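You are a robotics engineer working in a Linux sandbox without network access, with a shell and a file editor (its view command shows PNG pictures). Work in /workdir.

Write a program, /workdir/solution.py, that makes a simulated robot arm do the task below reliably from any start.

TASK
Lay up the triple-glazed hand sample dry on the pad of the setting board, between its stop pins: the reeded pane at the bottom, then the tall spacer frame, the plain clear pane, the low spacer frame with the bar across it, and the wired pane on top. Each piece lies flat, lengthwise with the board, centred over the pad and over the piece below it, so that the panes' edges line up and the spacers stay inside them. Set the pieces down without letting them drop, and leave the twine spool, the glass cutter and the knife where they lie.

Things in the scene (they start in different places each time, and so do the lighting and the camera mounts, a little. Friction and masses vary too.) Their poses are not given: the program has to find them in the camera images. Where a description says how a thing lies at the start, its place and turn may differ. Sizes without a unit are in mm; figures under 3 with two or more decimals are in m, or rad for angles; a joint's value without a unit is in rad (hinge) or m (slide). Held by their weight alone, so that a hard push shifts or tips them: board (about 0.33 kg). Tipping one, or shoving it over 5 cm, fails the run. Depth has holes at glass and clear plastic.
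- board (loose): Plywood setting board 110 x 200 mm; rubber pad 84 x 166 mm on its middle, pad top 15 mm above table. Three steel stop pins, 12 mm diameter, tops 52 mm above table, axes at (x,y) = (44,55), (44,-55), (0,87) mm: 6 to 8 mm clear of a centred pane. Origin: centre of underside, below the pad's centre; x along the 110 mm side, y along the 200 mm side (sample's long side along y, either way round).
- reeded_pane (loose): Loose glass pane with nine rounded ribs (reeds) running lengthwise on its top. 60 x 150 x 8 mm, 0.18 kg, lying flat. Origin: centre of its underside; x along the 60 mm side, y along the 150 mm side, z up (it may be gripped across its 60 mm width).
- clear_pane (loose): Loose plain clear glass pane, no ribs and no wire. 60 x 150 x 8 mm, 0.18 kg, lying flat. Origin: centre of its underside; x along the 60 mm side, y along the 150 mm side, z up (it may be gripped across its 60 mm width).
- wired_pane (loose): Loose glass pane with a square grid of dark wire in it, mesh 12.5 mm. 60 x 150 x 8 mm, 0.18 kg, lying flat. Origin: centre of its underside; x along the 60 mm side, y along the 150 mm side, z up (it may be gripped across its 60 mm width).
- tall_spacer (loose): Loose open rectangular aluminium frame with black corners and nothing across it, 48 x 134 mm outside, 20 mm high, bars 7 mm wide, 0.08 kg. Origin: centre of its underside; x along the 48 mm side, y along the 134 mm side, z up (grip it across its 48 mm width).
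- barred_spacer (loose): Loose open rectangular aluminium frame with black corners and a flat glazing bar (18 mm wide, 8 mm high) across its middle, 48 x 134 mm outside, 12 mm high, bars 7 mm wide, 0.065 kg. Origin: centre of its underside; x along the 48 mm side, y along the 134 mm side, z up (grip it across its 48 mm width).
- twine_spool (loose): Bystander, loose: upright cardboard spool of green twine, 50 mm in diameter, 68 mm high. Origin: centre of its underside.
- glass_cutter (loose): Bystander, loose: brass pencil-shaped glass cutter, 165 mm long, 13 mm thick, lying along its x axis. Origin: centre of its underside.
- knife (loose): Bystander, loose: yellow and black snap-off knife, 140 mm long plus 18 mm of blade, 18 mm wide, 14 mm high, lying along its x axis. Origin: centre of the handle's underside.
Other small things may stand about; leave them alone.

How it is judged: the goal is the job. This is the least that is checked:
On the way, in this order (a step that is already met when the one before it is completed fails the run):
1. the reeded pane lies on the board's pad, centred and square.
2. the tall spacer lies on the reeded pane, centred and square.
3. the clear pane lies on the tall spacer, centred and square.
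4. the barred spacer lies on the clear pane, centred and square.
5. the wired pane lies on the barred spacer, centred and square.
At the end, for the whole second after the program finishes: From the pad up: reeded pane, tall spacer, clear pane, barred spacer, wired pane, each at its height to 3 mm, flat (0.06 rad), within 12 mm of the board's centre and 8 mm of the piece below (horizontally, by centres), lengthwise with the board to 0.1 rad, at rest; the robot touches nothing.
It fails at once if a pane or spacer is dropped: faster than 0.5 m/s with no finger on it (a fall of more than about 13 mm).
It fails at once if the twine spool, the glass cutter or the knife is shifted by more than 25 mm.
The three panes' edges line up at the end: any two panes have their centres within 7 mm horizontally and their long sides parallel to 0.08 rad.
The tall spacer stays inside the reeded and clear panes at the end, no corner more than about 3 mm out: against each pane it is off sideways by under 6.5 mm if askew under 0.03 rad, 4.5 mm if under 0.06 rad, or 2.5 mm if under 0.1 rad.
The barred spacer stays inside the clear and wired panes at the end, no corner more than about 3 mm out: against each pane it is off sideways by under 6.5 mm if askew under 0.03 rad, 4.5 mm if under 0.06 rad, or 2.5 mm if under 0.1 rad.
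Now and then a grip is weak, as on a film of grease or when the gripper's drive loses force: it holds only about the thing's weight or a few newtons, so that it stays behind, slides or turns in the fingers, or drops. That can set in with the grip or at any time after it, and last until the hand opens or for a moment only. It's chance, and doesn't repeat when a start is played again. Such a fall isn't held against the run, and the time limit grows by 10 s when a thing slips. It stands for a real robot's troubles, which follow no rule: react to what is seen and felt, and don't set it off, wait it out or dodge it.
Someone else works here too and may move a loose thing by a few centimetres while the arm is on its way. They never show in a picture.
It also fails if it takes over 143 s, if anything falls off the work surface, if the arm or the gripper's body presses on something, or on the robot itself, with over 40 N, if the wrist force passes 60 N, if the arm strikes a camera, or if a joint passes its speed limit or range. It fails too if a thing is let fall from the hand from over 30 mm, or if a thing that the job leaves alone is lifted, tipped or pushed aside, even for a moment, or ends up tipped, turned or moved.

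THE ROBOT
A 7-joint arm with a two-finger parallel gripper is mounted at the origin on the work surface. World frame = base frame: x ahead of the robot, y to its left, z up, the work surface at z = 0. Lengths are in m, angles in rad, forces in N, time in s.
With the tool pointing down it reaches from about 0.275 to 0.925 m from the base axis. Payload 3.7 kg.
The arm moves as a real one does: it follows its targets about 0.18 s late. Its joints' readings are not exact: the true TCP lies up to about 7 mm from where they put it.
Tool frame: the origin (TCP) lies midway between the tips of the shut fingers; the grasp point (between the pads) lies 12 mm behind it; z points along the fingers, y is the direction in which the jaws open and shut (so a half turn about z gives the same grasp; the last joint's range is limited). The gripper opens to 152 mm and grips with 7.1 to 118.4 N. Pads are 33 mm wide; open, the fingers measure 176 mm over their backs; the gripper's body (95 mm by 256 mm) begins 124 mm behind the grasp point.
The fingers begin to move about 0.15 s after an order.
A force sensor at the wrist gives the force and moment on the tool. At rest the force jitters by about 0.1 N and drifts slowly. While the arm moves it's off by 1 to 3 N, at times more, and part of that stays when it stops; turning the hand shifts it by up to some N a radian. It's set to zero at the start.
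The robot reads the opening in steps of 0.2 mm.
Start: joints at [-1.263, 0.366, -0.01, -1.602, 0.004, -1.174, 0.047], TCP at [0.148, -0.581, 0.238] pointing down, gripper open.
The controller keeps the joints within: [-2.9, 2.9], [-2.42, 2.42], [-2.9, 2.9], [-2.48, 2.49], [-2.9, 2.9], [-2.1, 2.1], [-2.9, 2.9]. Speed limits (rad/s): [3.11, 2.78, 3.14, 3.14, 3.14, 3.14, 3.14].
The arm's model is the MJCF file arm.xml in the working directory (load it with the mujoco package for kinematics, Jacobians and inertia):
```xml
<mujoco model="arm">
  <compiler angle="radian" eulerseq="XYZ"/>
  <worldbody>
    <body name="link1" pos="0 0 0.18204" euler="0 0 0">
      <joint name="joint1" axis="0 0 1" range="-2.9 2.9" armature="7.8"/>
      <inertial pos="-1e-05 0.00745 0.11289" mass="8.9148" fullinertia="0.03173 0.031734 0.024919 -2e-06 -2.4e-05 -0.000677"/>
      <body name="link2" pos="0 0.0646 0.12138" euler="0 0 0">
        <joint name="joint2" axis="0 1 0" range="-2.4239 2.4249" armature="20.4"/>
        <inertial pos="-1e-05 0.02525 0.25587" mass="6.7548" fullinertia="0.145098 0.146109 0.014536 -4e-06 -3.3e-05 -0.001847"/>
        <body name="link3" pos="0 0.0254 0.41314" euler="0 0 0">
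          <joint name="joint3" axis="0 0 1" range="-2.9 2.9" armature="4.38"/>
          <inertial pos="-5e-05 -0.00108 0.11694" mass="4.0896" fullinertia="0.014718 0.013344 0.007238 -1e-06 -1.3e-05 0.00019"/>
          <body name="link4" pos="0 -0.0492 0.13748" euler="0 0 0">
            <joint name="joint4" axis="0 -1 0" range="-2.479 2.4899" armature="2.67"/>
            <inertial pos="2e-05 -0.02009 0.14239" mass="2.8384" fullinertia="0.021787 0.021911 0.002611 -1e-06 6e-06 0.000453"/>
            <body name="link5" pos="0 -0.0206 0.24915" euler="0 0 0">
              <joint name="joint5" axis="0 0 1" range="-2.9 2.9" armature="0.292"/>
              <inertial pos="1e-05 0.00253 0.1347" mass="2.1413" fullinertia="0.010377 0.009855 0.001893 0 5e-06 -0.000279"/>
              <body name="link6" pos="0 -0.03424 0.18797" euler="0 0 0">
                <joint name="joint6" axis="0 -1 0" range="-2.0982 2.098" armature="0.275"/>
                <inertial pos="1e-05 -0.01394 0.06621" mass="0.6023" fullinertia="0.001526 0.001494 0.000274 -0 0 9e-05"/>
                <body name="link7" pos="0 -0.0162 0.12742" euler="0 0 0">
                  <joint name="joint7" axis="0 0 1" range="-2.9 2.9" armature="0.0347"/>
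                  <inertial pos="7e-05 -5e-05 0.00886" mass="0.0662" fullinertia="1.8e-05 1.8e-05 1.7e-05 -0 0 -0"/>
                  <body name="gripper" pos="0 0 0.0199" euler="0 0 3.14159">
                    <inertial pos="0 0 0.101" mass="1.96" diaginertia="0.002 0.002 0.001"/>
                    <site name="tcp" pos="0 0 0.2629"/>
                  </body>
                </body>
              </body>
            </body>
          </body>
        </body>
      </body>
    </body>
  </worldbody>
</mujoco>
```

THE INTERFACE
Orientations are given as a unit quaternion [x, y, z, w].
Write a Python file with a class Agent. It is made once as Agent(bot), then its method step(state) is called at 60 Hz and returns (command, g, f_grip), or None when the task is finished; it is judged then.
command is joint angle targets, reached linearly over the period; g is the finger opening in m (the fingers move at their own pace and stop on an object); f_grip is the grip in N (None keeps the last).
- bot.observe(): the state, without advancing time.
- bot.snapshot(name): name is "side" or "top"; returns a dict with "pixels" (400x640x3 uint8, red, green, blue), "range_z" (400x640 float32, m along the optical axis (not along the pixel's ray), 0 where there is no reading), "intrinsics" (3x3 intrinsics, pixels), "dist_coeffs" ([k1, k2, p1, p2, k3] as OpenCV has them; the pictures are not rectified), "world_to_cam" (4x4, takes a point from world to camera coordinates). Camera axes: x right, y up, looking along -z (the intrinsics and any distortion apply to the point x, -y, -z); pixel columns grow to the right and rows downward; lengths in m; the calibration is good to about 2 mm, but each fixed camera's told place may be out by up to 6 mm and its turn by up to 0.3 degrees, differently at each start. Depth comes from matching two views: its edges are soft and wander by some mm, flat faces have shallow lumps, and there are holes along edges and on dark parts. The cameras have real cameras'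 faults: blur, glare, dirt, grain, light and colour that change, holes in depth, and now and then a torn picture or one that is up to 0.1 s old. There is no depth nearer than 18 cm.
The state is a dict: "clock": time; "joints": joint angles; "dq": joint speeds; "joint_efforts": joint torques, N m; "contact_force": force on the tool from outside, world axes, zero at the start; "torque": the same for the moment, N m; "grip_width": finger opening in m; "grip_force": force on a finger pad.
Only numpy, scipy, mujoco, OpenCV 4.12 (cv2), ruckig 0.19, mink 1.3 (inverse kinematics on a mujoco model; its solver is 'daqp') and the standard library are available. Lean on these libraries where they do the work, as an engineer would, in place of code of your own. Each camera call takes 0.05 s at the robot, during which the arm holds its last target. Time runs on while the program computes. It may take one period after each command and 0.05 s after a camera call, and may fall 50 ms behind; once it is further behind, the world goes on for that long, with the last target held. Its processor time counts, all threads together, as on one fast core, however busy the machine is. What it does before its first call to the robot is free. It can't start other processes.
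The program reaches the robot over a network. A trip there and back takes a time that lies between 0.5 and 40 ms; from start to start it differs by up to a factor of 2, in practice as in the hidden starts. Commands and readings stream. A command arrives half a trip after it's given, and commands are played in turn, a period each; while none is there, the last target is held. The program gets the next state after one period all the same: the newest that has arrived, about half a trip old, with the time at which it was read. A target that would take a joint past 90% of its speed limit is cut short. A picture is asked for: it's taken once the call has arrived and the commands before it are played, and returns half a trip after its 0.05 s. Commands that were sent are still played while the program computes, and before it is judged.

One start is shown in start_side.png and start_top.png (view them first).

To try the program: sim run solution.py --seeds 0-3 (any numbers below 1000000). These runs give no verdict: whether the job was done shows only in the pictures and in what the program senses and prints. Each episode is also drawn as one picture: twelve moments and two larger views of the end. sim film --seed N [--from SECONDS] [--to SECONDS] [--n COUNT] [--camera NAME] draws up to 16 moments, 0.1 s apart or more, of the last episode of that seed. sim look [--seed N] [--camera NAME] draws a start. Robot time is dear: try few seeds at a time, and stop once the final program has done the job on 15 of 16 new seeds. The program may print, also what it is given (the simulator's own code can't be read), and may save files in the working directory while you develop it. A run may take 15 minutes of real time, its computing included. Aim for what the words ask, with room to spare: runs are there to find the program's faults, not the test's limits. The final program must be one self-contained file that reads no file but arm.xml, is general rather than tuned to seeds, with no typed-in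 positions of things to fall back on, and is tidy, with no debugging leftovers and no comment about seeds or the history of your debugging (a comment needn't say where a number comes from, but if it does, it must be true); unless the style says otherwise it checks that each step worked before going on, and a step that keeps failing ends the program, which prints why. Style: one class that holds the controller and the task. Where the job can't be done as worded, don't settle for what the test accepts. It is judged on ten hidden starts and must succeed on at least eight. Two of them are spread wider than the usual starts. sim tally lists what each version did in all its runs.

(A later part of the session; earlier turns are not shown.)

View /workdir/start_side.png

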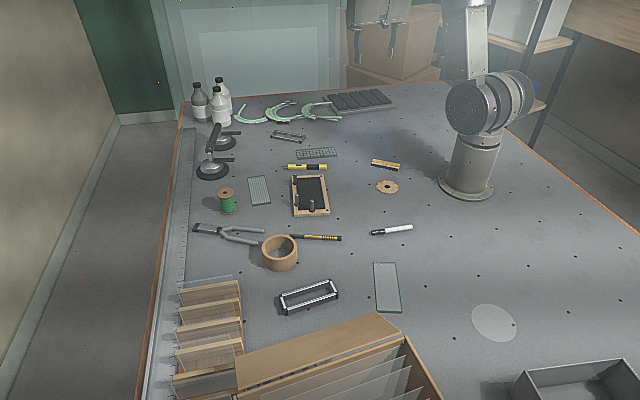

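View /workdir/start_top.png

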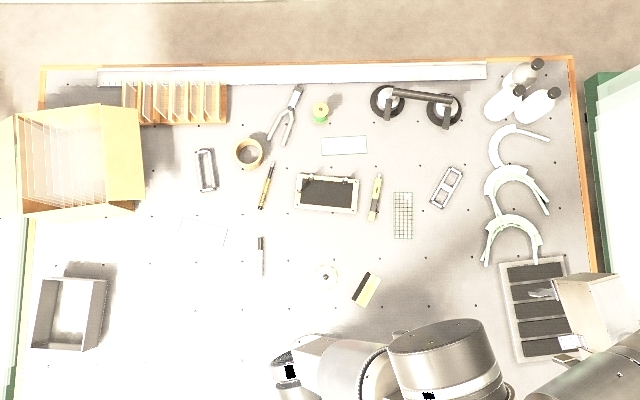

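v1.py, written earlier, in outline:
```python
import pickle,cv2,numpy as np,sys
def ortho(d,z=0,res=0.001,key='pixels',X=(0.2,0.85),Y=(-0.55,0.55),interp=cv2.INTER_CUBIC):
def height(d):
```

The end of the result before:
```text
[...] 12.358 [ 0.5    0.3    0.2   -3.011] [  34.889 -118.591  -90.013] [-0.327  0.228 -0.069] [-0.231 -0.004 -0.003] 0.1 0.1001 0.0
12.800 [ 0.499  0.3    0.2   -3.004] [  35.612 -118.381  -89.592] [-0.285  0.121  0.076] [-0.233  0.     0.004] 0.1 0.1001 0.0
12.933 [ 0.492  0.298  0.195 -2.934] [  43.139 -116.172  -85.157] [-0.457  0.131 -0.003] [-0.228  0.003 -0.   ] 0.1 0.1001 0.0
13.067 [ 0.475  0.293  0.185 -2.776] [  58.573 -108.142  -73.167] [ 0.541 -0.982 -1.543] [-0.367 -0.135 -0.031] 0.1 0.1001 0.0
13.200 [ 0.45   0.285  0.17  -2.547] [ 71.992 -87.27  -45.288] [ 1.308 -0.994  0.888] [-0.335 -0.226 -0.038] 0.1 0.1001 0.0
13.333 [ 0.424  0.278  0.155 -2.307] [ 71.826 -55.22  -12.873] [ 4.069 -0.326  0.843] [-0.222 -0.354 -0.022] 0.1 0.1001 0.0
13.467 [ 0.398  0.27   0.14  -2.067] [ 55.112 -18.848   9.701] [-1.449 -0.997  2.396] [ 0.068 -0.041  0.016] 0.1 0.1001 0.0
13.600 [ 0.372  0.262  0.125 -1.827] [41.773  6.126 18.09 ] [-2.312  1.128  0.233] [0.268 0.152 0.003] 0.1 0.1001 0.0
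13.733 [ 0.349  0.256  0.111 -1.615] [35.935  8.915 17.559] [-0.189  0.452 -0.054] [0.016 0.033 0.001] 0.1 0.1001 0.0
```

```bash
cd /workdir; cat > gt.py <<'E'
# offline only: camera error from the bench's hole grid vs. from the depth plane
from v1 import *
from scipy.optimize import least_squares
from scipy.spatial.transform import Rotation as Rot
import warnings;warnings.simplefilter('ignore');np.set_printoptions(precision=1,suppress=True,linewidth=200)
def proj(d,P,x):
    C=np.linalg.inv(d['world_to_cam']);R=Rot.from_rotvec(x[3:]).as_matrix()@C[:3,:3];c=((P-C[:3,3]-x[:3])@R)*[1,-1,-1]
    return cv2.projectPoints(c,np.zeros(3),np.zeros(3),d['intrinsics'],d['dist_coeffs'])[0][:,0]
G=np.array([[x,y,0] for x in np.arange(.175,.8,.15) for y in np.arange(-.675,.7,.15)])
for k in range(12):
  o=pickle.load(open('data/g%02d.pkl'%k,'rb'))
  for cam in (0,1):
    ds=[s[1] for s in o['snaps'][cam::2]];d=ds[0]
    g=np.mean([x['pixels'] for x in ds],(0,3)).astype('f4');r=cv2.GaussianBlur(g,(0,0),3)/cv2.GaussianBlur(g,(0,0),.8)-1
    h=np.nanmean([height(x) for x in ds],0)
    if k==0 and cam==0:
        d['r']=r;im=ortho(d,key='r');from scipy.ndimage import maximum_filter
        i,j=np.nonzero((im==maximum_filter(im,31))&(im>.15));print([(round(.85-a*.001,3),round(.55-b*.001,3)) for a,b in zip(i,j) if abs(.85-a*.001-.33)<.015])
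    v,u=np.mgrid[:400,:640]
    n=cv2.undistortPoints(np.stack([u,v],-1).reshape(-1,1,2).astype('f8'),d['intrinsics'],d['dist_coeffs']).reshape(400,640,2)
    C=np.linalg.inv(d['world_to_cam']);ray=np.stack([n[...,0],-n[...,1],-np.ones((400,640))],-1)@C[:3,:3].T
    P=C[:3,3]-ray*(C[2,3]/ray[...,2:]);m=(P[...,0]>.15)&(P[...,0]<.8)&(abs(P[...,1])<.55)&(abs(h)<.02)
    A=np.c_[np.ones(m.sum()),P[m][:,:2]-[.5,0]];A2=np.c_[A,A[:,1]**2,A[:,2]**2,A[:,1]*A[:,2]];y=h[m];w=np.ones(len(y),bool)
    for _ in range(6):
        c=np.linalg.lstsq(A2[w],y[w])[0];w=abs(y-A2@c)<.004
    print(k,cam,c*1e3,'%.1f'%((y-A2@c)[w].std()*1e3))
E
python gt.py
cat > v5.py <<'E'
from v1 import *
# spacer / pane crops, hand-read centres in the 1.7mm mosaics
C={3:[(180,258),(493,282),(358,255),(104,186)],4:[(1214-648,311),(765-648,268),(1136-648,213),(965-648,183)],6:[(168,712-442),(575,636-442),(289,679-442),(393,730-442)],7:[(710-648,677-442),(999-648,580-442),(971-648,685-442),(1232-648,645-442)],9:[(263,995-884),(481,1048-884),(577,1165-884),(341,1141-884)],11:[(1646-1296,1063-884),(1457-1296,1090-884),(1802-1296,1225-884),(1381-1296,1220-884)]}
rows=[]
for k,cs in C.items():
    o=pickle.load(open('data/g%02d.pkl'%k,'rb'));row=[]
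    for (j,i) in cs:
        x=.9-i*.0017;y=.55-j*.0017
        for cam in (0,1):
            ds=[s[1] for s in o['snaps'][cam::2]];d=ds[0];d['m']=np.mean([a['pixels'] for a in ds],0).astype('u1')
            row.append(ortho(d,z=.008,res=.0008,key='m',X=(x-.096,x+.096),Y=(y-.096,y+.096))[:240,:240])
    rows.append(np.hstack(row))
cv2.imwrite('pics/z.png',np.vstack(rows)[...,::-1])
E
python v5.py
```

View /workdir/pics/z.png

```text
[(np.float64(0.342), np.float64(0.181)), (np.float64(0.332), np.float64(-0.37)), (np.float64(0.329), np.float64(-0.426)), (np.float64(0.328), np.float64(0.513)), (np.float64(0.327), np.float64(-0.405)), (np.float64(0.326), np.float64(0.366)), (np.float64(0.326), np.float64(0.221)), (np.float64(0.325), np.float64(0.075)), (np.float64(0.325), np.float64(-0.071)), (np.float64(0.324), np.float64(-0.217)), (np.float64(0.323), np.float64(-0.508))]
0 0 [-1.7 -0.5  1.  -0.7 -1.5 -2.6] 1.9
0 1 [-3.1 -4.7  3.5  0.9 -1.9  0.5] 1.5
1 0 [ 0.7 -0.7  5.4  1.4  0.   1. ] 1.9
1 1 [-3.6 -2.8 -1.8  0.1 -0.4  0.3] 1.5
2 0 [ 3.5  3.3  0.7 -1.5  0.   1. ] 1.9
2 1 [-2.6  4.5  2.8  3.9 -3.5 -1.4] 1.6
3 0 [ 8.2 -0.  -3.5  2.1 -0.8  0.4] 1.9
3 1 [ 6.   1.2 -5.2 -6.1  0.9  1.6] 1.6
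4 0 [ 1.3 -0.2  0.6 -1.2 -0.4 -0.7] 1.9
4 1 [-3.1  0.2  2.4 -4.1  1.8  0.8] 1.6
5 0 [ 5.6 -1.7 -0.3  2.3 -1.7 -1.2] 1.9
5 1 [-4.8 -0.6  2.2 -1.8 -0.9 -3.3] 1.6
6 0 [ 2.2  0.5 -4.4  0.9 -0.4 -1.1] 1.9
6 1 [-1.6  4.7 -1.4  2.9  1.1 -2.1] 1.6
7 0 [-5.8  0.3  0.1  5.1 -1.   1.4] 1.9
7 1 [ 0.6 -1.5 -2.6  1.8  1.9  1.8] 1.6
8 0 [-5.7  4.1 -0.6 -1.3 -1.4  0.7] 1.9
8 1 [ 2.9 -0.5 -0.3 -6.5 -1.5 -0.8] 1.6
9 0 [ 2.5  0.6 -0.5  4.1 -2.4 -1.8] 1.9
9 1 [-8.7 -2.7  4.4 -2.7 -1.2  1.5] 1.6
10 0 [-0.7 -1.2  3.9 -1.   1.   1.1] 1.9
10 1 [ 0.7 -3.6  3.8  1.7 -1.8  3.5] 1.6
11 0 [ 4.3 -3.3 -0.4 -0.5  0.5 -0.1] 1.9
11 1 [ 0.5 -0.6  1.8 -0.2 -2.1 -1.4] 1.6
```

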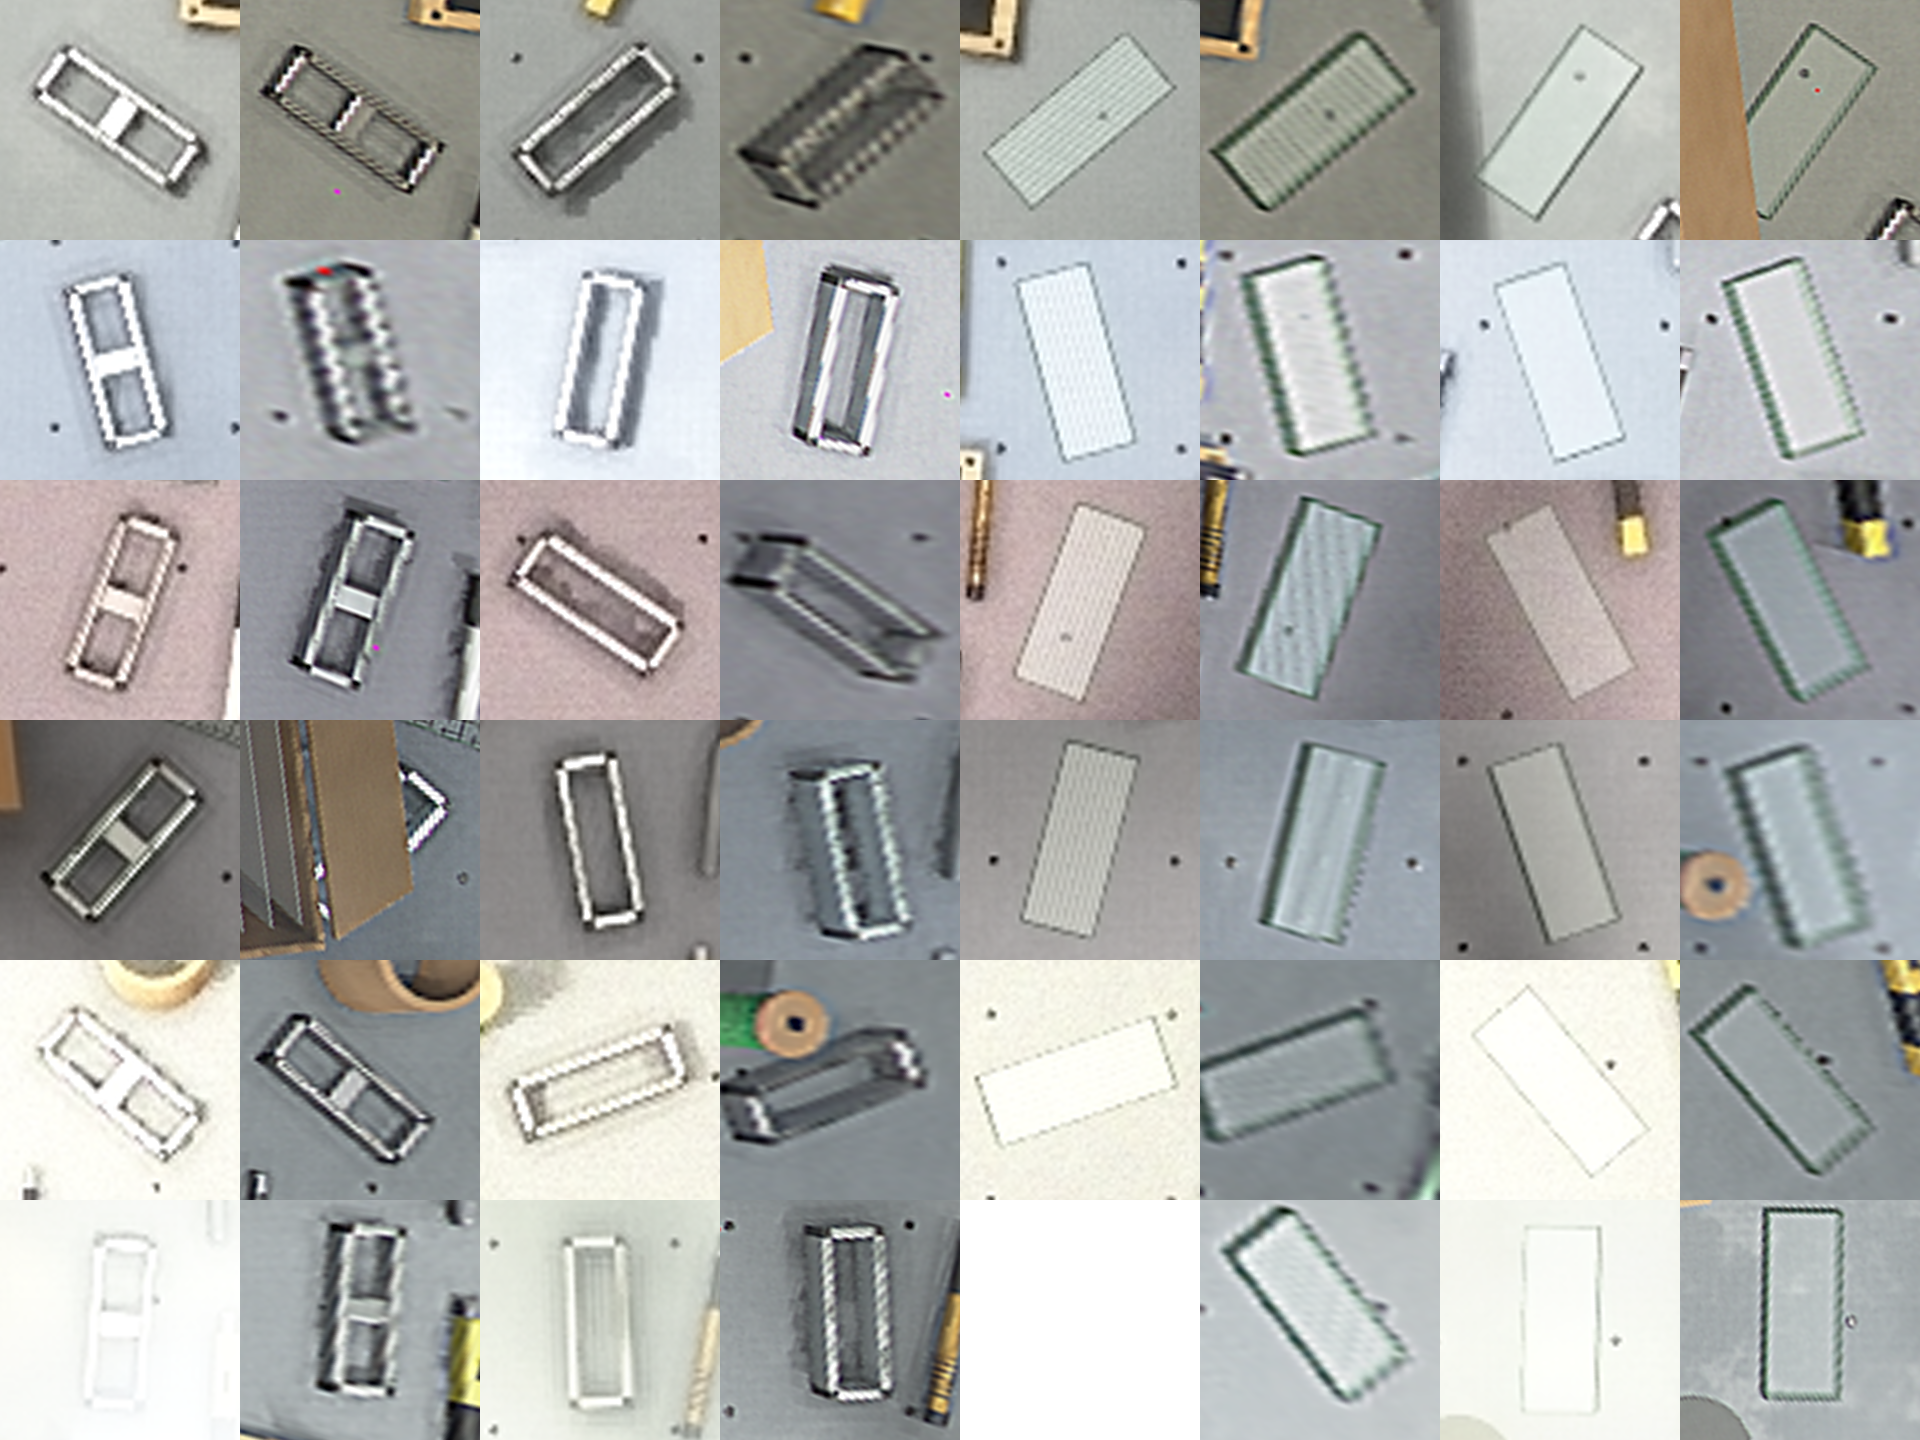

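```bash
cd /workdir; cat > head.py <<'E'
"""Dry lay-up of a triple-glazed hand sample on a setting board.

Panes are measured by the holes they leave in depth, the spacers and the board by fitting box
models to depth and colour. The two cameras are registered to each other at the start. The arm is
calibrated to them as the job goes on, from touches and from views of the panes in the hand.

A planar pose is (x, y, yaw), yaw being the direction of a thing's short side. A hand pose is
(x, y, z, yaw), pointing down, yaw being the direction of the jaws.
"""
import os
from collections import deque
from types import SimpleNamespace as Record

import cv2
import mink
import mujoco
import numpy as np
import ruckig
from scipy.optimize import least_squares
from scipy.spatial.transform import Rotation

PERIOD = 1 / 60
ORDER = ("reeded pane", "tall spacer", "clear pane", "barred spacer", "wired pane")
PANES = ORDER[::2]
SPACERS = ORDER[1::2]
SIZE = {name: (0.060, 0.150, 0.008) for name in PANES}
SIZE.update({"tall spacer": (0.048, 0.134, 0.020), "barred spacer": (0.048, 0.134, 0.012),
             "board": (0.110, 0.200, 0.015)})
PINS = ((0.044, 0.055), (0.044, -0.055), (0.0, 0.087))
PIN_TOP = 0.052
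BENCH_CENTRE, BENCH_HALF = (0.52, 0.0, 0.0), (0.32, 0.58)    # the area that is searched


def turn(yaw):
    """Rotation matrix in the plane."""
    c, s = np.cos(yaw), np.sin(yaw)
    return np.array([[c, -s], [s, c]])


def half_turn(angle):
    """The angle, give or take half turns, that is nearest to zero."""
    return (angle + np.pi / 2) % np.pi - np.pi / 2


def offset(pose, base):
    """A planar pose as seen from another: across, along, askew."""
    return np.r_[(pose[:2] - base[:2]) @ turn(base[2]), half_turn(pose[2] - base[2])]


def grow(mask, rows, cols=None):
    """A mask widened by so many pixels."""
    kernel = np.ones((2 * rows + 1, 2 * (cols or rows) + 1), np.uint8)
    return cv2.dilate(mask.astype(np.uint8), kernel) > 0


def boxes(name):
    """A thing's shape: rows of centre x, centre y, width, length, top, material."""
    w, l, h = SIZE[name]
    if name in PANES:
        return np.array([(0, 0, w, l, h, 0)])
    if name == "board":
        return np.array([(0, 0, w, l, 0.012, 0), (0, 0, 0.084, 0.166, h, 1)]
                        + [(x, y, 0.011, 0.011, PIN_TOP, 2) for x, y in PINS])
    bar = 0.007
    x, y = (w - bar) / 2, (l - bar) / 2
    parts = [(s * x, 0, bar, l - 2 * bar, h, 0) for s in (-1, 1)]
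    parts += [(0, s * y, w - 2 * bar, bar, h, 0) for s in (-1, 1)]
    parts += [(s * x, t * y, bar, bar, h, 1) for s in (-1, 1) for t in (-1, 1)]
    if name == "barred spacer":
        parts.append((0, 0, w - 2 * bar, 0.018, 0.008, 2))
    return np.array(parts)


class Abort(Exception):
    pass


class Agent:
E
cat > vision.py <<'E'
    # ------------------------------------------------------------------ cameras

    @staticmethod
    def make_camera(shot):
        rows, cols = shot["range_z"].shape
        pixels = np.dstack(np.meshgrid(np.arange(cols), np.arange(rows))).astype(np.float32)
        flat = cv2.undistortPoints(pixels.reshape(-1, 1, 2), shot["intrinsics"], shot["dist_coeffs"])
        flat = flat.reshape(rows, cols, 2)
        to_world = np.linalg.inv(shot["world_to_cam"])
        return Record(K=shot["intrinsics"], lens=shot["dist_coeffs"], scale=1.0,
                      R=to_world[:3, :3], eye=to_world[:3, 3],
                      rays=np.dstack([flat[..., 0], -flat[..., 1], -np.ones_like(flat[..., 0])]))

    @staticmethod
    def project(cam, xy, z):
        """Pixel positions of world points."""
        d = np.concatenate([xy, np.broadcast_to(z, xy.shape[:-1])[..., None]], -1) - cam.eye
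        c = d @ cam.R
        x, y = -c[..., 0] / c[..., 2], c[..., 1] / c[..., 2]
        k1, k2, p1, p2, k3 = cam.lens
        r = x * x + y * y
        f = 1 + r * (k1 + r * (k2 + r * k3))
        return np.stack([cam.K[0, 0] * (x * f + 2 * p1 * x * y + p2 * (r + 2 * x * x)) + cam.K[0, 2],
                         cam.K[1, 1] * (y * f + 2 * p2 * x * y + p1 * (r + 2 * y * y)) + cam.K[1, 2]], -1)

    @staticmethod
    def on_plane(cam, index, z):
        """Where the rays of some pixels meet a level plane."""
        rays = cam.rays[index] @ cam.R.T
        return cam.eye[:2] + rays[..., :2] * (z - cam.eye[2]) / rays[..., 2:]

    def look(self):
        """One view per camera, each merged from three pictures to get rid of torn ones and grain."""
        def median(a, b, c):
            return np.maximum(np.minimum(a, b), np.minimum(np.maximum(a, b), c))

        views = []
        for name in ("top", "side"):
            shots = [self.bot.snapshot(name) for _ in range(3)]
            if name not in self.cameras:
                self.cameras[name] = self.make_camera(shots[0])
            depths = [shot["range_z"] for shot in shots]
            count = sum((d > 0).astype(np.float32) for d in depths)
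            middle, mean = median(*depths), sum(depths) / np.maximum(count, 1)
            view = Record(cam=self.cameras[name], hole=count < 2,
                          colour=median(*(shot["pixels"] for shot in shots)),
                          depth=np.where(np.abs(mean - middle) < 0.005, mean, middle))
            view.glass = cv2.morphologyEx(view.hole.astype(np.uint8), cv2.MORPH_CLOSE,
                                          np.ones((3, 3), np.uint8)) > 0
            views.append(self.add_heights(view))
        return views

    @staticmethod
    def add_heights(view):
        cam = view.cam
        rise = view.depth * (cam.rays @ (cam.scale * cam.R[2]).astype(np.float32))
        view.height = np.where(view.hole, 0, rise + cam.eye[2]).astype(np.float32)
        return view

    @staticmethod
    def hidden(view, z):
        """Pixels in which something above height z is in the way, with the depth holes around it."""
        return grow(view.height > z, 2) | (view.hole & grow(view.height > z + 0.15, 4, 12))

    def pixels_near(self, view, name, pose, z, margin):
        """Index of the pixels that see the plane z within a margin of a thing's footprint."""
        half = np.array(SIZE[name][:2]) / 2 + margin
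        corners = pose[:2] + (half * [[1, 1], [1, -1], [-1, -1], [-1, 1]]) @ turn(pose[2]).T
        mask = np.zeros(view.hole.shape, np.uint8)
        cv2.fillConvexPoly(mask, np.round(self.project(view.cam, corners, z)).astype(np.int32), 1)
        return np.nonzero(mask)

    # ------------------------------------------------------------------ finding things

    @staticmethod
    def render(cam, name, pose, z, local):
        """Cast rays at a thing through points of its half-height plane, given in its own frame.

        Returns the height of each hit and its kind of face, -1 for a miss.
        """
        eye = np.r_[(cam.eye[:2] - pose[:2]) @ turn(pose[2]), cam.eye[2] - z]
        dx, dy, dz = local[..., 0] - eye[0], local[..., 1] - eye[1], SIZE[name][2] / 2 - eye[2]
        ground = -eye[2] / dz
        nearest, face = np.full(dx.shape, ground), np.full(dx.shape, -1)
        for x, y, w, l, top, material in boxes(name):
            x0, x1 = (x - w / 2 - eye[0]) / dx, (x + w / 2 - eye[0]) / dx
            y0, y1 = (y - l / 2 - eye[1]) / dy, (y + l / 2 - eye[1]) / dy
            in_x, in_y, in_z = np.minimum(x0, x1), np.minimum(y0, y1), (top - eye[2]) / dz
            enter = np.maximum(np.maximum(in_x, in_y), in_z)
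            hit = (enter < np.minimum(np.maximum(x0, x1), np.maximum(y0, y1))) & (enter < nearest)
            nearest[hit] = enter[hit]
            face[hit] = 3 * material + (enter == in_x)[hit] + 2 * (enter == in_y)[hit] if material == 0 \
                else 2 + material
        return eye[2] + nearest * dz, face

    def search(self, views, name, centre, z, reach, yaws, avoid=()):
        """Match a thing's look in depth around a pose. Returns the best pose and its score, 0 to 1."""
        cell, margin = 0.003, 0.012
        w, l, h = SIZE[name]
        n = int((np.hypot(w, l) / 2 + margin) / cell)
        nx, ny = (np.broadcast_to(reach, 2) / cell).astype(int)

        def grid(a, b):
            return cell * np.dstack(np.meshgrid(np.arange(-a, a + 1), np.arange(-b, b + 1), indexing="ij"))

        maps = []
        for view in views:
            uv = self.project(view.cam, centre[:2] + grid(nx + n, ny + n), z + h / 2).astype(np.float32)
            if name in PANES:
                seen, signal = ~self.hidden(view, z + 0.03), view.glass
            else:
                seen = ~(view.hole | self.hidden(view, z + (0.06 if name == "board" else 0.035)))
                signal = np.clip(view.height - z, -0.003, 0.025)
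            seen, signal = (cv2.remap(a.astype(np.float32), uv, None, cv2.INTER_LINEAR)
                            for a in (seen, seen * signal))
            maps.append((view.cam, seen, signal))
        places, template_grid = centre[:2] + grid(nx, ny), grid(n, n)
        free = np.ones(places.shape[:2], bool)
        for other in avoid:
            free &= np.linalg.norm(places - other[:2], axis=-1) > 0.04
        best = (None, 0.0)
        for yaw in centre[2] + np.asarray(yaws):
            local = template_grid @ turn(yaw)
            window = np.all(np.abs(local) < (w / 2 + margin, l / 2 + margin), -1).astype(np.float32)
            match = power = 0
            for cam, seen, signal in maps:
                height, face = self.render(cam, name, np.r_[centre[:2], yaw], z, local)
                if name in PANES:
                    model = cv2.GaussianBlur((face >= 0).astype(np.float32), (0, 0), 0.6)
                else:
                    model = np.minimum(cv2.GaussianBlur(height.astype(np.float32), (0, 0), 1.3), 0.025)
                match += 2 * cv2.matchTemplate(signal, model * window, cv2.TM_CCORR)
                power += (cv2.matchTemplate(signal ** 2, window, cv2.TM_CCORR)
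                          + cv2.matchTemplate(seen, model ** 2 * window, cv2.TM_CCORR)
                          + 0.05 * np.sum(model ** 2))
            score = free * match / power
            peak = np.unravel_index(np.argmax(score), score.shape)
            if score[peak] > best[1]:
                best = (np.r_[places[peak], yaw], float(score[peak]))
        return best

    def outside(self, cam, pose, z, pixels):
        """How far pixels lie outside a pane's silhouette, in pixels; negative inside it."""
        w, l, h = SIZE[PANES[0]]
        corners = pose[:2] + (np.array([[w, l], [w, -l], [-w, -l], [-w, l]] * 2) / 2) @ turn(pose[2]).T
        uv = self.project(cam, corners, z + np.repeat([0, h], 4))
        hull = uv[cv2.convexHull(uv.astype(np.float32), returnPoints=False).ravel()]
        sides = np.roll(hull, -1, 0) - hull
        normals = sides[:, ::-1] * (1, -1) / np.linalg.norm(sides, axis=1, keepdims=True)
        return np.max(pixels @ normals.T - np.sum(normals * hull, 1), 1)

    def outline(self, view, pose, z, gate, others=()):
        """Points near a pane's silhouette where its hole in depth gives way to what lies behind."""
        rows, cols = self.pixels_near(view, PANES[0], pose, z + 0.004, 0.025)
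        seen = ~self.hidden(view, z + 0.022)
        inside, behind = view.glass & seen, np.pad(~view.glass & seen, 1)
        points = []
        for step in np.array([(0, 1), (0, -1), (1, 0), (-1, 0)]):
            edge = inside[rows, cols] & behind[rows + 1 + step[1], cols + 1 + step[0]]
            here = np.c_[cols[edge], rows[edge]]
            outward = self.outside(view.cam, pose, z, here + step) > self.outside(view.cam, pose, z, here)
            points.append(here[outward] + step / 2)
        points = np.vstack(points)
        distance = np.abs(self.outside(view.cam, pose, z, points))
        keep = distance < gate
        for other, other_z in others:
            keep &= self.outside(view.cam, other, other_z, points) > 0.8
        return points[keep]

    def fit_pane(self, views, guess, z, others=()):
        """Fit a pane's silhouette, leaving out the edges of other panes. Returns pose and covariance."""
        pose, spread = guess, np.array([0.01, 0.01, 0.1])
        for gate in (3.5, 1.2):
            edges = [(view.cam, self.outline(view, pose, z, gate, others)) for view in views]
            fit = least_squares(
                lambda p: np.concatenate([self.outside(cam, p, z, uv) for cam, uv in edges]
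                                         + [(p - guess) / spread]),
                pose, loss="cauchy", f_scale=gate / 2, x_scale=spread, xtol=1e-4, ftol=1e-4)
            pose = fit.x
        return pose, np.linalg.inv(fit.jac.T @ fit.jac + np.diag(spread ** -2))

    def fit_solid(self, views, name, guess, z, covers=()):
        """Fit a spacer or the board to colour and depth. Returns pose and covariance.

        Each kind of face may have any colour and shading. Pixels behind the panes in covers are left out.
        """
        cell, margin = 0.001, 0.018
        w, l, h = SIZE[name]
        half = np.array([w, l]) / 2 + margin + 0.015
        local = np.dstack(np.meshgrid(*(np.arange(-a, a, cell) for a in half)))
        samples = []
        for view in views:
            index = self.pixels_near(view, name, guess, z + h / 2, margin)
            glare = ~grow(view.colour.min(2) < 250, 3)
            seen = ~self.hidden(view, z + h + 0.018)[index]
            for cover, cover_z in covers:
                seen &= self.outside(view.cam, cover, cover_z, np.c_[index[1], index[0]]) > 1.5
            if seen.sum() < 100:
                continue
            index = (index[0][seen], index[1][seen])
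            height, face = self.render(view.cam, name, guess, z, local)
            axes = self.project(view.cam, guess[:2] + np.vstack([(0, 0), cell * turn(guess[2]).T]), z)
            in_pixels = np.dstack(np.meshgrid(*[np.arange(-12, 13)] * 2)) @ (axes[1:] - axes[0])

            def blur(image, sigma):
                kernel = np.exp(-np.sum(in_pixels ** 2, -1) / (2 * sigma ** 2))
                return cv2.filter2D(image.astype(np.float32), -1, kernel / kernel.sum())

            samples.append(Record(
                xy=self.on_plane(view.cam, index, z + h / 2), noise=20.0, lit=~glare[index],
                colour=view.colour[index].astype(float), height=view.height[index] - z, ranged=~view.hole[index],
                layers=[blur(height, 1.2)] + [blur(face == k, 0.55) for k in range(5)]))
        spread = np.array([0.01, 0.01, 0.1])
        if not samples:
            return guess, np.diag(spread ** 2)

        def misfit(sample, pose):
            xy = (sample.xy - pose[:2]) @ turn(pose[2])
            uv = ((xy + half) / cell).astype(np.float32)[None]
            height, *faces = (cv2.remap(layer, uv, None, cv2.INTER_LINEAR)[0] for layer in sample.layers)
            faces = np.c_[np.ones(len(xy)), np.transpose(faces)][sample.lit]
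            shade = xy[sample.lit] / half
            basis = np.c_[faces, faces[:, :2] * shade[:, :1], faces[:, :2] * shade[:, 1:],
                          faces[:, 4:5] * shade]
            colour = sample.colour[sample.lit]
            paint = np.linalg.solve(basis.T @ basis + 0.1 * np.eye(basis.shape[1]), basis.T @ colour)
            return (colour - basis @ paint).ravel(), (sample.height - height)[sample.ranged]

        def residuals(step):
            parts = [step]
            for sample in samples:
                colour, height = misfit(sample, guess + step * spread)
                parts += [colour / sample.noise / 4, height / 0.003 / 8]
            return np.concatenate(parts)

        def jacobian(step):
            here = residuals(step)
            return np.transpose([(residuals(step + e) - here) / 0.02 for e in 0.02 * np.eye(3)])

        step = np.zeros(3)
        for _ in range(2):
            for sample in samples:
                colour = misfit(sample, guess + step * spread)[0]
                sample.noise = np.sqrt(9 + np.sum(colour ** 2) / max(len(colour), 1))
            starts = [step + (a, b, 0) for a in (-0.3, 0, 0.3) for b in (-0.3, 0, 0.3)]
            step = min(starts, key=lambda s: np.sum(residuals(s) ** 2))
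            fit = least_squares(residuals, step, jacobian, loss="soft_l1", f_scale=0.5, max_nfev=6)
            step = fit.x
        return guess + step * spread, np.linalg.inv(fit.jac.T @ fit.jac + np.eye(3)) * np.outer(spread, spread)

    def level_points(self, view):
        """A sample of the pixels that see the bench, as rays scaled by their depth."""
        sample = np.s_[::5, ::5]
        xy = self.on_plane(view.cam, sample, 0.0)
        near = np.all(np.abs(xy - BENCH_CENTRE[:2]) < BENCH_HALF, -1)
        near &= ~view.hole[sample] & (np.abs(view.height[sample]) < 0.02)
        return (view.cam.rays[sample] * view.depth[sample][..., None])[near]

    def register(self, views, told, panes):
        """Correct the cameras' told poses so that both see a level bench and the same panes on it."""
        spread = np.array([0.003] * 3 + [0.0025] * 3 + [0.003])
        bench = [self.level_points(view) for view in views]
        edges = [[self.outline(view, self.fit_pane([view], pose, 0.0)[0], 0.0, 1.2) for pose in panes]
                 for view in views]

        def residuals(x):
            parts = [x[:14]]
            poses = np.reshape(panes, (-1, 3)) + x[14:].reshape(-1, 3) * (0.003, 0.003, 0.02)
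            for k, view in enumerate(views):
                cam, error = view.cam, x[7 * k:7 * k + 7] * spread
                cam.eye, cam.scale = told[k][0] + error[:3], 1 + error[6]
                cam.R = Rotation.from_rotvec(error[3:6]).as_matrix() @ told[k][1]
                heights = cam.eye[2] + cam.scale * bench[k] @ cam.R[2]
                parts.append(np.arctan(heights / 0.004) / 2)
                parts += [self.outside(cam, pose, 0.0, uv) for pose, uv in zip(poses, edges[k])]
            return np.concatenate(parts)

        residuals(least_squares(residuals, np.zeros(14 + 3 * len(panes)), xtol=1e-3, ftol=1e-4).x)
        for view in views:
            self.add_heights(view)

    def ribs(self, views, pose):
        """How strongly a pane shows lengthwise stripes at the pitch of nine reeds, against the noise."""
        total = np.zeros(15)
        for view in views:
            index = self.pixels_near(view, PANES[0], pose, 0.007, -0.006)
            grey = view.colour.sum(2, dtype=np.float32)
            fine = (grey - cv2.medianBlur(grey, 5))[index]
            good = view.hole[index] & ~self.hidden(view, 0.03)[index]
            if good.sum() < 50:
                continue
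            limit = 3 * np.percentile(np.abs(fine[good]), 80) + 1
            fine = np.clip(fine[good] - np.median(fine[good]), -limit, limit)
            across = ((self.on_plane(view.cam, index, 0.007) - pose[:2]) @ turn(pose[2]))[good, 0]
            waves = np.exp(2j * np.pi * across / np.linspace(0.0060, 0.0070, len(total))[:, None])
            total += np.abs(waves @ (fine - fine.mean())) ** 2 / (np.sum(fine ** 2) + len(fine))
        return total.max()

    def wires(self, views, pose):
        """The share of a pane's face that returns depth, which only wires do."""
        shares = []
        for view in views:
            index = self.pixels_near(view, PANES[0], pose, 0.004, -0.007)
            shares.append(~view.hole[index][~self.hidden(view, 0.03)[index]])
        return np.concatenate(shares).mean()

E
cat > off.py <<'E'
import pickle,sys,time,numpy as np,cv2
cv2.setNumThreads(1)
exec(open('head.py').read()+open('vision.py').read())
np.set_printoptions(precision=1,suppress=True,linewidth=200)
class Bot:
    def __init__(s,sn): s.sn={n:[d for m,d in sn if m==n] for n in('top','side')};s.i=0
    def snapshot(s,n): s.i+=1;return s.sn[n][s.i%3]
U=np.array([1e3,1e3,1e3])
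for k in range(12):
    a=Agent();a.bot=Bot(pickle.load(open('data/g%02d.pkl'%k,'rb'))['snaps']);a.cameras={}
    t=time.time();T=[]
    def lap():
        global t;T.append(time.time()-t);t=time.time()
    V=a.look();lap();told=[(v.cam.eye,v.cam.R) for v in V];a.register(V,told,[]);lap()
    C=np.array(BENCH_CENTRE);Y=np.arange(24)*np.pi/24;P=[];print('seed',k)
    sc=[]
    for i in range(4):
        p,s=a.search(V[:1],PANES[0],C,0,BENCH_HALF,Y,P);sc.append(s)
        if i<3:P.append(a.fit_pane(V[:1],p,0)[0])
    lap();a.register(V,told,P);lap();print(np.round(np.array(sc)*100),[ (v.cam.eye-t_[0])*1e3 for v,t_ in zip(V,told)],[round(v.cam.scale,4) for v in V])
    for p in P:
        p,c=a.fit_pane(V,p,0)
        print('  pane',p*U,np.sqrt(np.diag(c))*U,[offset(a.fit_pane([v],p,0)[0],p)*U for v in V],'ribs %.1f wires %.2f'%(a.ribs(V,p),a.wires(V,p)))
    lap()
    for n in SPACERS+('board',):
        p,s=a.search(V[:1],n,C,0,BENCH_HALF,Y);p2,s2=a.search(V[:1],n,C,0,BENCH_HALF,Y,[p])
        Y2=np.linspace(-.08,.08,5)
        p,s3=a.search(V,n,p,0,.012,np.r_[Y2,Y2+np.pi] if n=='board' else Y2);t0=time.time()
        q,c=a.fit_solid(V,n,p,0);t0=time.time()-t0
        print('  ',n,'%.2f %.2f %.2f'%(s,s2,s3),q*U,np.sqrt(np.diag(c))*U,offset(p,q)*U,[offset(a.fit_solid([v],n,p,0)[0],q)*U for v in V],'%.2f'%t0)
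    lap();print('  t',np.round(np.array(T)*1e3))
E
OMP_NUM_THREADS=1 python off.py
```

```text
seed 0
[96. 94. 94. 87.] [array([-1.1,  0.3, -6.1]), array([ 1.1, -0.3,  0.3])] [np.float64(0.9939), np.float64(0.9984)]
  pane [ 443.2   90.2 1322.9] [0.5 0.4 7.8] [array([ 0.2, -0.2, -1.4]), array([-0.3,  0.1,  3.9])] ribs 9.0 wires 0.21
  pane [ 487.7  357.9 1403.1] [0.4 0.3 6.5] [array([-0.1, -0.1, 15.7]), array([ 0. ,  0. , -4.1])] ribs 27.6 wires 0.00
  pane [ 644.  -273.6 1383.9] [0.6 0.5 9.8] [array([ 0. ,  0.3, -0.8]), array([ 0. , -0.4,  3.4])] ribs 154.8 wires 0.00
   tall spacer 0.89 0.82 0.94 [ 556.2  240.2 1311.7] [0.2 0.1 3.5] [-0.2  0.1 -2.7] [array([-1.2,  0. ,  1.1]), array([ 0.9, -0. ,  3.6])] 0.31
   barred spacer 0.84 0.77 0.87 [ 327.3 -383.2 2262.9] [0.2 0.2 3.5] [-1.1  0.   2.4] [array([0. , 0.1, 1.4]), array([-0.9, -0. , -0.6])] 0.24
   board 0.92 0.84 0.96 [ 706.5   94.9 6088.9] [0.1 0.2 2.2] [-0.7  1.  12.5] [array([-0.2, -0.9, -1.7]), array([0.3, 1.3, 0.8])] 0.49
  t [ 124.   59.  998.  744.  641. 3681.]
seed 1
[96. 96. 96. 88.] [array([ 1.9, -0.2, -3.5]), array([-1.9,  0.2,  1.5])] [np.float64(0.998), np.float64(0.995)]
  pane [ 451.6  106.9 2091.7] [0.4 0.3 6.3] [array([-0. , -0. , -4.9]), array([ 0., -0.,  3.])] ribs 362.1 wires 0.00
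  pane [ 673.6  -61.6 2489.1] [0.4 0.5 6.8] [array([ 0.2, -0.1,  1.2]), array([-0.2,  0.2, -1.4])] ribs 7.4 wires 0.26
  pane [ 365.7  432.5 2842.9] [0.3 0.5 5.4] [array([-0.1,  0.3, 13.3]), array([ 0. , -0.2, -3.9])] ribs 43.2 wires 0.00
   tall spacer 0.89 0.87 0.93 [ 501.8  337.1 1571.2] [0.2 0.1 3.9] [-1.1 -0.2 39.6] [array([-1.4,  0.7, -4.2]), array([ 0.7, -0.1, -1.2])] 0.34
   barred spacer 0.87 0.82 0.90 [ 338.3 -318.5 1739.4] [0.3 0.2 4.1] [-2.3  1.7  2.3] [array([-0.1, -0.1,  0.4]), array([ 2.3, -0.2, -1. ])] 0.27
   board 0.96 0.84 0.96 [ 556.9 -239.   133. ] [0.1 0.2 2.5] [-1.  -0.9 -2.1] [array([-0.2, -0. ,  0.4]), array([0.4, 0.4, 0.2])] 0.40
  t [  88.   54.  983.  765.  655. 3666.]
seed 2
[96. 95. 95. 88.] [array([ 1.2,  1.9, -6.6]), array([-1.2, -1.9,  1.2])] [np.float64(0.9973), np.float64(1.0016)]
  pane [ 549.9  264.  2231.2] [0.3 0.3 5.2] [array([ 0. ,  0.3, -0.8]), array([-0. , -0.2,  0.2])] ribs 8.4 wires 0.24
  pane [ 577.2  125.5 1872.1] [0.4 0.3 7.2] [array([ 0.3,  0. , -0.8]), array([-0.1, -0. , -0.6])] ribs 21.4 wires 0.00
  pane [ 511.   370.9 2168. ] [0.4 0.3 5.6] [array([-0.2, -0.1, -0.7]), array([0.1, 0.1, 0.7])] ribs 507.5 wires 0.00
   tall spacer 0.86 0.85 0.91 [ 543.9 -388.  1881.3] [0.3 0.2 4.7] [-1.9  0.6 -8.7] [array([-0.1,  0.3,  0.1]), array([ 1.3, -1.7, -7.2])] 0.28
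   barred spacer 0.87 0.86 0.93 [ 554.8  262.9 2228.9] [ 0.8  0.7 13. ] [ 4.3 -1.  -3.7] [array([-0.7, -0.3,  7.5]), array([ 9.5, -5.5,  4. ])] 0.34
   board 0.92 0.84 0.96 [ 404.8 -229.7 6092.1] [0.1 0.2 2.2] [  0.9   1.9 -19.9] [array([-0.2, -0. , -1. ]), array([ 0.8,  0.1, -1.9])] 0.47
  t [  74.   55.  986.  827.  667. 3761.]
seed 3
[96. 96. 95. 89.] [array([ 0.6,  3.9, -7.4]), array([-0.6, -3.9, -2. ])] [np.float64(1.0008), np.float64(0.9998)]
  pane [ 607.4 -223.7 1025.3] [0.5 0.5 9. ] [array([0.1, 0.2, 0.1]), array([-0.4, -0.3,  0.7])] ribs 9.2 wires 0.22
  pane [466.2 -49.2 702.5] [0.4 0.4 7.1] [array([ 0.1, -0. ,  1.3]), array([-0.2,  0. , -3.1])] ribs 265.6 wires 0.00
  pane [581.6 381.9 958.1] [0.4 0.3 5.5] [array([-0.1, -0. ,  1. ]), array([ 0.1,  0. , -1.3])] ribs 26.2 wires 0.00
   tall spacer 0.89 0.85 0.93 [ 420.9 -271.6  715.4] [0.3 0.3 5.3] [-0.9 -1.2 19.1] [array([-0. , -0.1, -0.1]), array([0.8, 0.6, 0.4])] 0.25
   barred spacer 0.89 0.86 0.92 [ 612.4 -224.3 1023.5] [ 0.9  1.  22.8] [-0.9  5.8 23.7] [array([-8.1,  6.2, -0. ]), array([-0.1, -1.4,  2.6])] 0.24
   board 0.94 0.83 0.96 [ 582.8   97.6 -118.4] [0.1 0.2 1.9] [ 0.   1.4 38.4] [array([-0.4, -0.6,  0.9]), array([1.1, 1.2, 0.2])] 0.48
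  t [  73.   65. 1011.  753.  627. 3533.]
seed 4
[95. 95. 94. 88.] [array([ 0.6,  0.4, -6.2]), array([-0.6, -0.4, -0.7])] [np.float64(0.9962), np.float64(0.9968)]
  pane [ 650.5  248.3 2569.6] [0.3 0.4 5.4] [array([-0.1,  0.4, -1.9]), array([ 0. , -0.2,  0.6])] ribs 33.6 wires 0.26
  pane [ 537.4 -275.9 1831.1] [ 0.5  0.5 10.5] [array([ 0.2,  0.1, -0.8]), array([-0.4, -0.1,  5.9])] ribs 200.2 wires 0.00
  pane [ 587.7   12.1 1902.1] [0.5 0.4 7.8] [array([ 0.1, -0.2, -0.8]), array([-0.1,  0.1,  0.6])] ribs 24.8 wires 0.00
   tall spacer 0.86 0.85 0.93 [ 442.6  349.1 1389.2] [0.2 0.2 3.9] [-1.1  0.4 10.7] [array([-3.8,  0.3,  8.2]), array([ 0.4, -0.1, -1.4])] 0.37
   barred spacer 0.89 0.88 0.78 [ 371.1 -406.  1833.8] [0.3 0.2 5.6] [ 0.4 -2.1 -1.2] [array([-0.1,  0.1,  1. ]), array([ 0.7, -0.3, -2.1])] 0.25
   board 0.95 0.84 0.96 [418.6 -96.4 -89.1] [0.1 0.2 2.6] [-0.4 -2.7  9.1] [array([-0. , -0. ,  0.1]), array([ 0.1,  0.1, -0. ])] 0.45
  t [  70.   54.  946.  729.  617. 3664.]
seed 5
[95. 95. 94. 89.] [array([ 1.4,  0.6, -5.3]), array([-1.4, -0.6,  0.5])] [np.float64(1.0004), np.float64(0.9965)]
  pane [ 632.3  317.1 2139.5] [0.3 0.3 4.8] [array([-0.2, -0.1,  6.5]), array([ 0.1,  0. , -2.3])] ribs 22.3 wires 0.26
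  pane [ 681.4   32.2 2804.7] [0.4 0.5 6.8] [array([ 0.2, -0.2, -2.1]), array([-0.1,  0.3,  1.4])] ribs 7.8 wires 0.00
  pane [ 523.2 -298.5 1867.1] [ 0.5  0.5 10. ] [array([ 0.2, -0.1,  3.5]), array([-0.2,  0.2, -2.7])] ribs 212.3 wires 0.00
   tall spacer 0.92 0.88 0.94 [ 513.2 -111.2 1321.8] [0.3 0.1 3.4] [ -2.6  -1.4 -12.8] [array([-0.1,  0.2, -0.9]), array([ 0.6, -0.6, -4.6])] 0.27
   barred spacer 0.86 0.83 0.92 [ 624.9  318.8 2135. ] [ 0.7  0.7 13.9] [ -2.4  -2.2 -40.6] [array([ 0.1,  4.7, -2.3]), array([-0.2, -0.9,  1.6])] 0.38
   board 0.95 0.84 0.96 [436.1 217.  120.8] [0.1 0.2 2.1] [-0.2 -1.  10.1] [array([-0.1, -0.5, -0.6]), array([0.1, 0.4, 0.7])] 0.61
  t [  73.   65.  959.  858.  625. 4027.]
seed 6
[96. 95. 95. 90.] [array([ 1.6,  1.7, -6.8]), array([-1.6, -1.7, -0.3])] [np.float64(0.9966), np.float64(0.9965)]
  pane [ 575.5  264.1 3003.4] [0.3 0.5 6. ] [array([ 0.2,  0.5, 17.6]), array([ 0. , -0.3, -3.1])] ribs 29.6 wires 0.23
  pane [ 409.4 -111.1 2053.4] [0.5 0.4 7.5] [array([ 0.1, -0.4,  0.2]), array([-0.2,  0.6, -0.6])] ribs 5.3 wires 0.00
  pane [ 497.   65. 1215.] [0.5 0.4 7.6] [array([-0. , -0.3,  3. ]), array([ 0. ,  0.2, -3.8])] ribs 314.9 wires 0.00
   tall spacer 0.88 0.87 0.93 [ 564.5 -411.3 2539.7] [0.2 0.2 4.5] [-1.9  2.  -1.7] [array([0.1, 0.1, 2.1]), array([-0.3, -1.2, -3.5])] 0.29
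   barred spacer 0.88 0.77 0.90 [ 439.8  269.1 1220.1] [0.3 0.2 4.4] [-1.2 -2.8 -2. ] [array([-1.4, -1.1,  1.2]), array([ 0.7,  0.5, -0. ])] 0.34
   board 0.94 0.84 0.94 [ 338.4 -366.1  -49.6] [0.2 0.2 2.7] [-1.4  0.   9.6] [array([-0.1, -0.1, -1. ]), array([0.1, 0.3, 1.5])] 0.43
  t [  73.   56. 1200.  844.  637. 3877.]
seed 7
[96. 95. 94. 88.] [array([-0.7, -0.1, -4.6]), array([ 0.7,  0.1, -0.5])] [np.float64(0.9921), np.float64(0.9971)]
  pane [ 485.3    2.4 1322.7] [0.5 0.4 8.8] [array([-0.2,  0.1, -1.7]), array([ 0.3, -0. ,  0.6])] ribs 279.9 wires 0.00
  pane [ 605.   348.  2779.9] [0.3 0.4 5.4] [array([-0.1,  0. ,  0.8]), array([ 0.1, -0. , -0.6])] ribs 63.8 wires 0.23
  pane [ 550.9 -437.1 1900.2] [0.7 0.5 9.3] [array([ 0.1, -0.4, -1.3]), array([-0.7,  0.5,  4.5])] ribs 7.0 wires 0.00
   tall spacer 0.90 0.86 0.92 [ 659.   -44.6 1755. ] [0.2 0.1 3. ] [-0.8 -1.9 -2.4] [array([-0.1,  0.5, -1.2]), array([ 0.8, -0.9,  5.5])] 0.27
   barred spacer 0.85 0.80 0.86 [496.3 439.6 860.8] [0.2 0.2 5.1] [ 0.5 -3.   4.6] [array([ -0.7,  -1.3, -12.9]), array([  1.7,   0.2, -12.6])] 0.27
   board 0.96 0.84 0.96 [ 376.1 -328.9  115. ] [0.1 0.1 2.5] [  0.1   1.9 -24.1] [array([ 0. ,  0. , -0.3]), array([-0.3, -0.2,  0.1])] 0.44
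  t [  72.   57.  985.  800.  654. 3525.]
seed 8
[95. 95. 95. 89.] [array([ 3. ,  2.3, -2.6]), array([-3. , -2.3, -1.2])] [np.float64(0.993), np.float64(1.0011)]
  pane [ 356.5  368.1 2264.1] [0.3 0.3 4.5] [array([-0. ,  0.2,  2.3]), array([ 0. , -0.1, -1.2])] ribs 19.1 wires 0.00
  pane [ 506.1 -274.  1551.4] [ 0.6  0.4 10. ] [array([ 0.3,  0.1, -2.7]), array([-0.7, -0. ,  8.3])] ribs 6.5 wires 0.18
  pane [ 479.9 -411.2 2441.8] [0.4 0.5 7.8] [array([0. , 0.1, 0.4]), array([-0.1, -0.6,  0.6])] ribs 258.1 wires 0.00
   tall spacer 0.90 0.84 0.90 [ 467.8  -61.8 1384.2] [0.3 0.2 4.8] [-1.  -1.5 15.7] [array([-0.3,  0.6,  0.1]), array([ 0.6, -0.5,  2.3])] 0.25
   barred spacer 0.83 0.81 0.67 [ 513.8 -269.3 1571. ] [ 0.8  0.5 12.3] [ -0.7   8.8 -40.2] [array([ 0.1,  0.3, -0.9]), array([-1.6,  5.2, -7.5])] 0.32
   board 0.94 0.84 0.96 [ 526.   264.9 -109.3] [0.1 0.2 2.2] [ 0.1 -0.9 29.3] [array([-0.9, -0.8,  2.1]), array([1. , 0.6, 0.5])] 0.63
  t [  75.   54. 1045.  830.  657. 3972.]
seed 9
[96. 95. 94. 89.] [array([-1.1,  0.4, -6.1]), array([ 1.1, -0.4,  2.8])] [np.float64(0.9971), np.float64(0.9963)]
  pane [ 459.8  -28.4 2274.2] [0.4 0.4 6.4] [array([ 0. ,  0. , -1.1]), array([-0.1, -0. ,  1.9])] ribs 8.0 wires 0.00
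  pane [ 364.6  431.4 1644.2] [0.4 0.3 5.9] [array([-0.1, -0.3, -7.4]), array([0. , 0.1, 2.9])] ribs 45.9 wires 0.27
  pane [ 420.2 -425.5  328.3] [0.4 0.6 8.6] [array([-0. ,  0.1, -3.2]), array([ 0.1, -0.4,  6.2])] ribs 109.4 wires 0.00
   tall spacer 0.88 0.81 0.91 [ 613.9 -260.7  352.7] [0.2 0.4 5.1] [  1.9  -1.  -40. ] [array([-0.2,  0.1,  3.7]), array([ 1.7,  1. , -6.6])] 0.27
   barred spacer 0.87 0.74 0.88 [ 703.6  105.  2448.8] [0.3 0.3 5. ] [ 0.5  0.4 -1.7] [array([0.5, 0.9, 5.5]), array([-0.1, -0.5, -0.5])] 0.28
   board 0.94 0.84 0.96 [582.1 340.6 112.8] [0.1 0.2 2.2] [-2.2 -1.4 18.1] [array([ 0.1, -1.8, -1.4]), array([-0. ,  0.8,  1.7])] 0.58
  t [  84.   50. 1007.  753.  635. 3865.]
seed 10
[96. 96. 95. 88.] [array([-0.1,  5.1, -4.6]), array([ 0.1, -5.1, -1.7])] [np.float64(0.9961), np.float64(1.0013)]
  pane [ 432.5   -7.7 2232.6] [0.4 0.4 6.9] [array([ 0. , -0.2,  2.7]), array([-0. ,  0.4, -3.8])] ribs 7.6 wires 0.25
  pane [ 366.2 -262.1 2597.1] [0.4 0.5 7.4] [array([ 0.1, -0.1, -0.9]), array([-0.2,  0.5,  2.3])] ribs 8.4 wires 0.00
  pane [ 563.8  287.1 2966.9] [0.3 0.5 5.8] [array([-0. ,  0.4,  0.7]), array([ 0. , -0.2, -0.5])] ribs 532.0 wires 0.00
   tall spacer 0.90 0.86 0.92 [480.5 387.8 100.7] [0.2 0.3 5.5] [ 0.4 -0.9 -9.8] [array([-0.9, -1.5, -1.3]), array([  0.8,   1.2, -10.6])] 0.31
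   barred spacer 0.88 0.85 0.90 [583.5  78.1 480.8] [0.2 0.3 4.6] [-0.5  0.2 42.8] [array([-0.6,  0. ,  0.7]), array([ 1.7,  0.2, -1. ])] 0.27
   board 0.93 0.84 0.95 [ 495.2 -433.6 6144.2] [0.1 0.2 2.4] [-2.  -1.7  8.1] [array([-0.2, -0. ,  0.6]), array([ 1.1,  0.3, -2.9])] 0.43
  t [  75.   57. 1025.  847.  626. 3773.]
seed 11
[96. 95. 95. 88.] [array([ 3.6, -0.6, -5.8]), array([-3.6,  0.6, -2.9])] [np.float64(0.9994), np.float64(0.9975)]
  pane [ 327.8 -306.1 2239.5] [0.5 0.4 7.4] [array([ 0.1, -0.2,  1.4]), array([-0.4,  1.1, -4.3])] ribs 10.7 wires 0.00
  pane [ 337.8  405.4 1554.2] [0.3 0.3 5.8] [array([-0.2,  0.1,  2.8]), array([ 0. , -0. , -0.7])] ribs 17.2 wires 0.00
  pane [ 517.1 -451.6 1597.8] [ 0.6  0.5 11. ] [array([ 0.1, -0. , -3.9]), array([-0.4,  0.1, 22.4])] ribs 2.6 wires 0.24
   tall spacer 0.91 0.84 0.94 [ 553.7  275.6 1612.2] [0.2 0.2 3.8] [  0.4   0.7 -41.4] [array([-1.3,  1.2,  2.5]), array([ 0.6, -0.5, -0.4])] 0.31
   barred spacer 0.88 0.85 0.75 [ 524.  -446.8 1613. ] [ 1.5  1.1 25.3] [ 2.9  3.8 37.7] [array([-3.9,  1.4,  2.4]), array([ 0.5, -1.5,  4.6])] 0.19
   board 0.92 0.84 0.96 [ 443.6   50.5 6094.7] [0.2 0.2 3.3] [ -1.6   0.2 -22.4] [array([-0.9, -0.7, -5.3]), array([ 0.7,  0.8, -3.3])] 0.42
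  t [  73.   57. 1043.  852.  654. 3539.]
```

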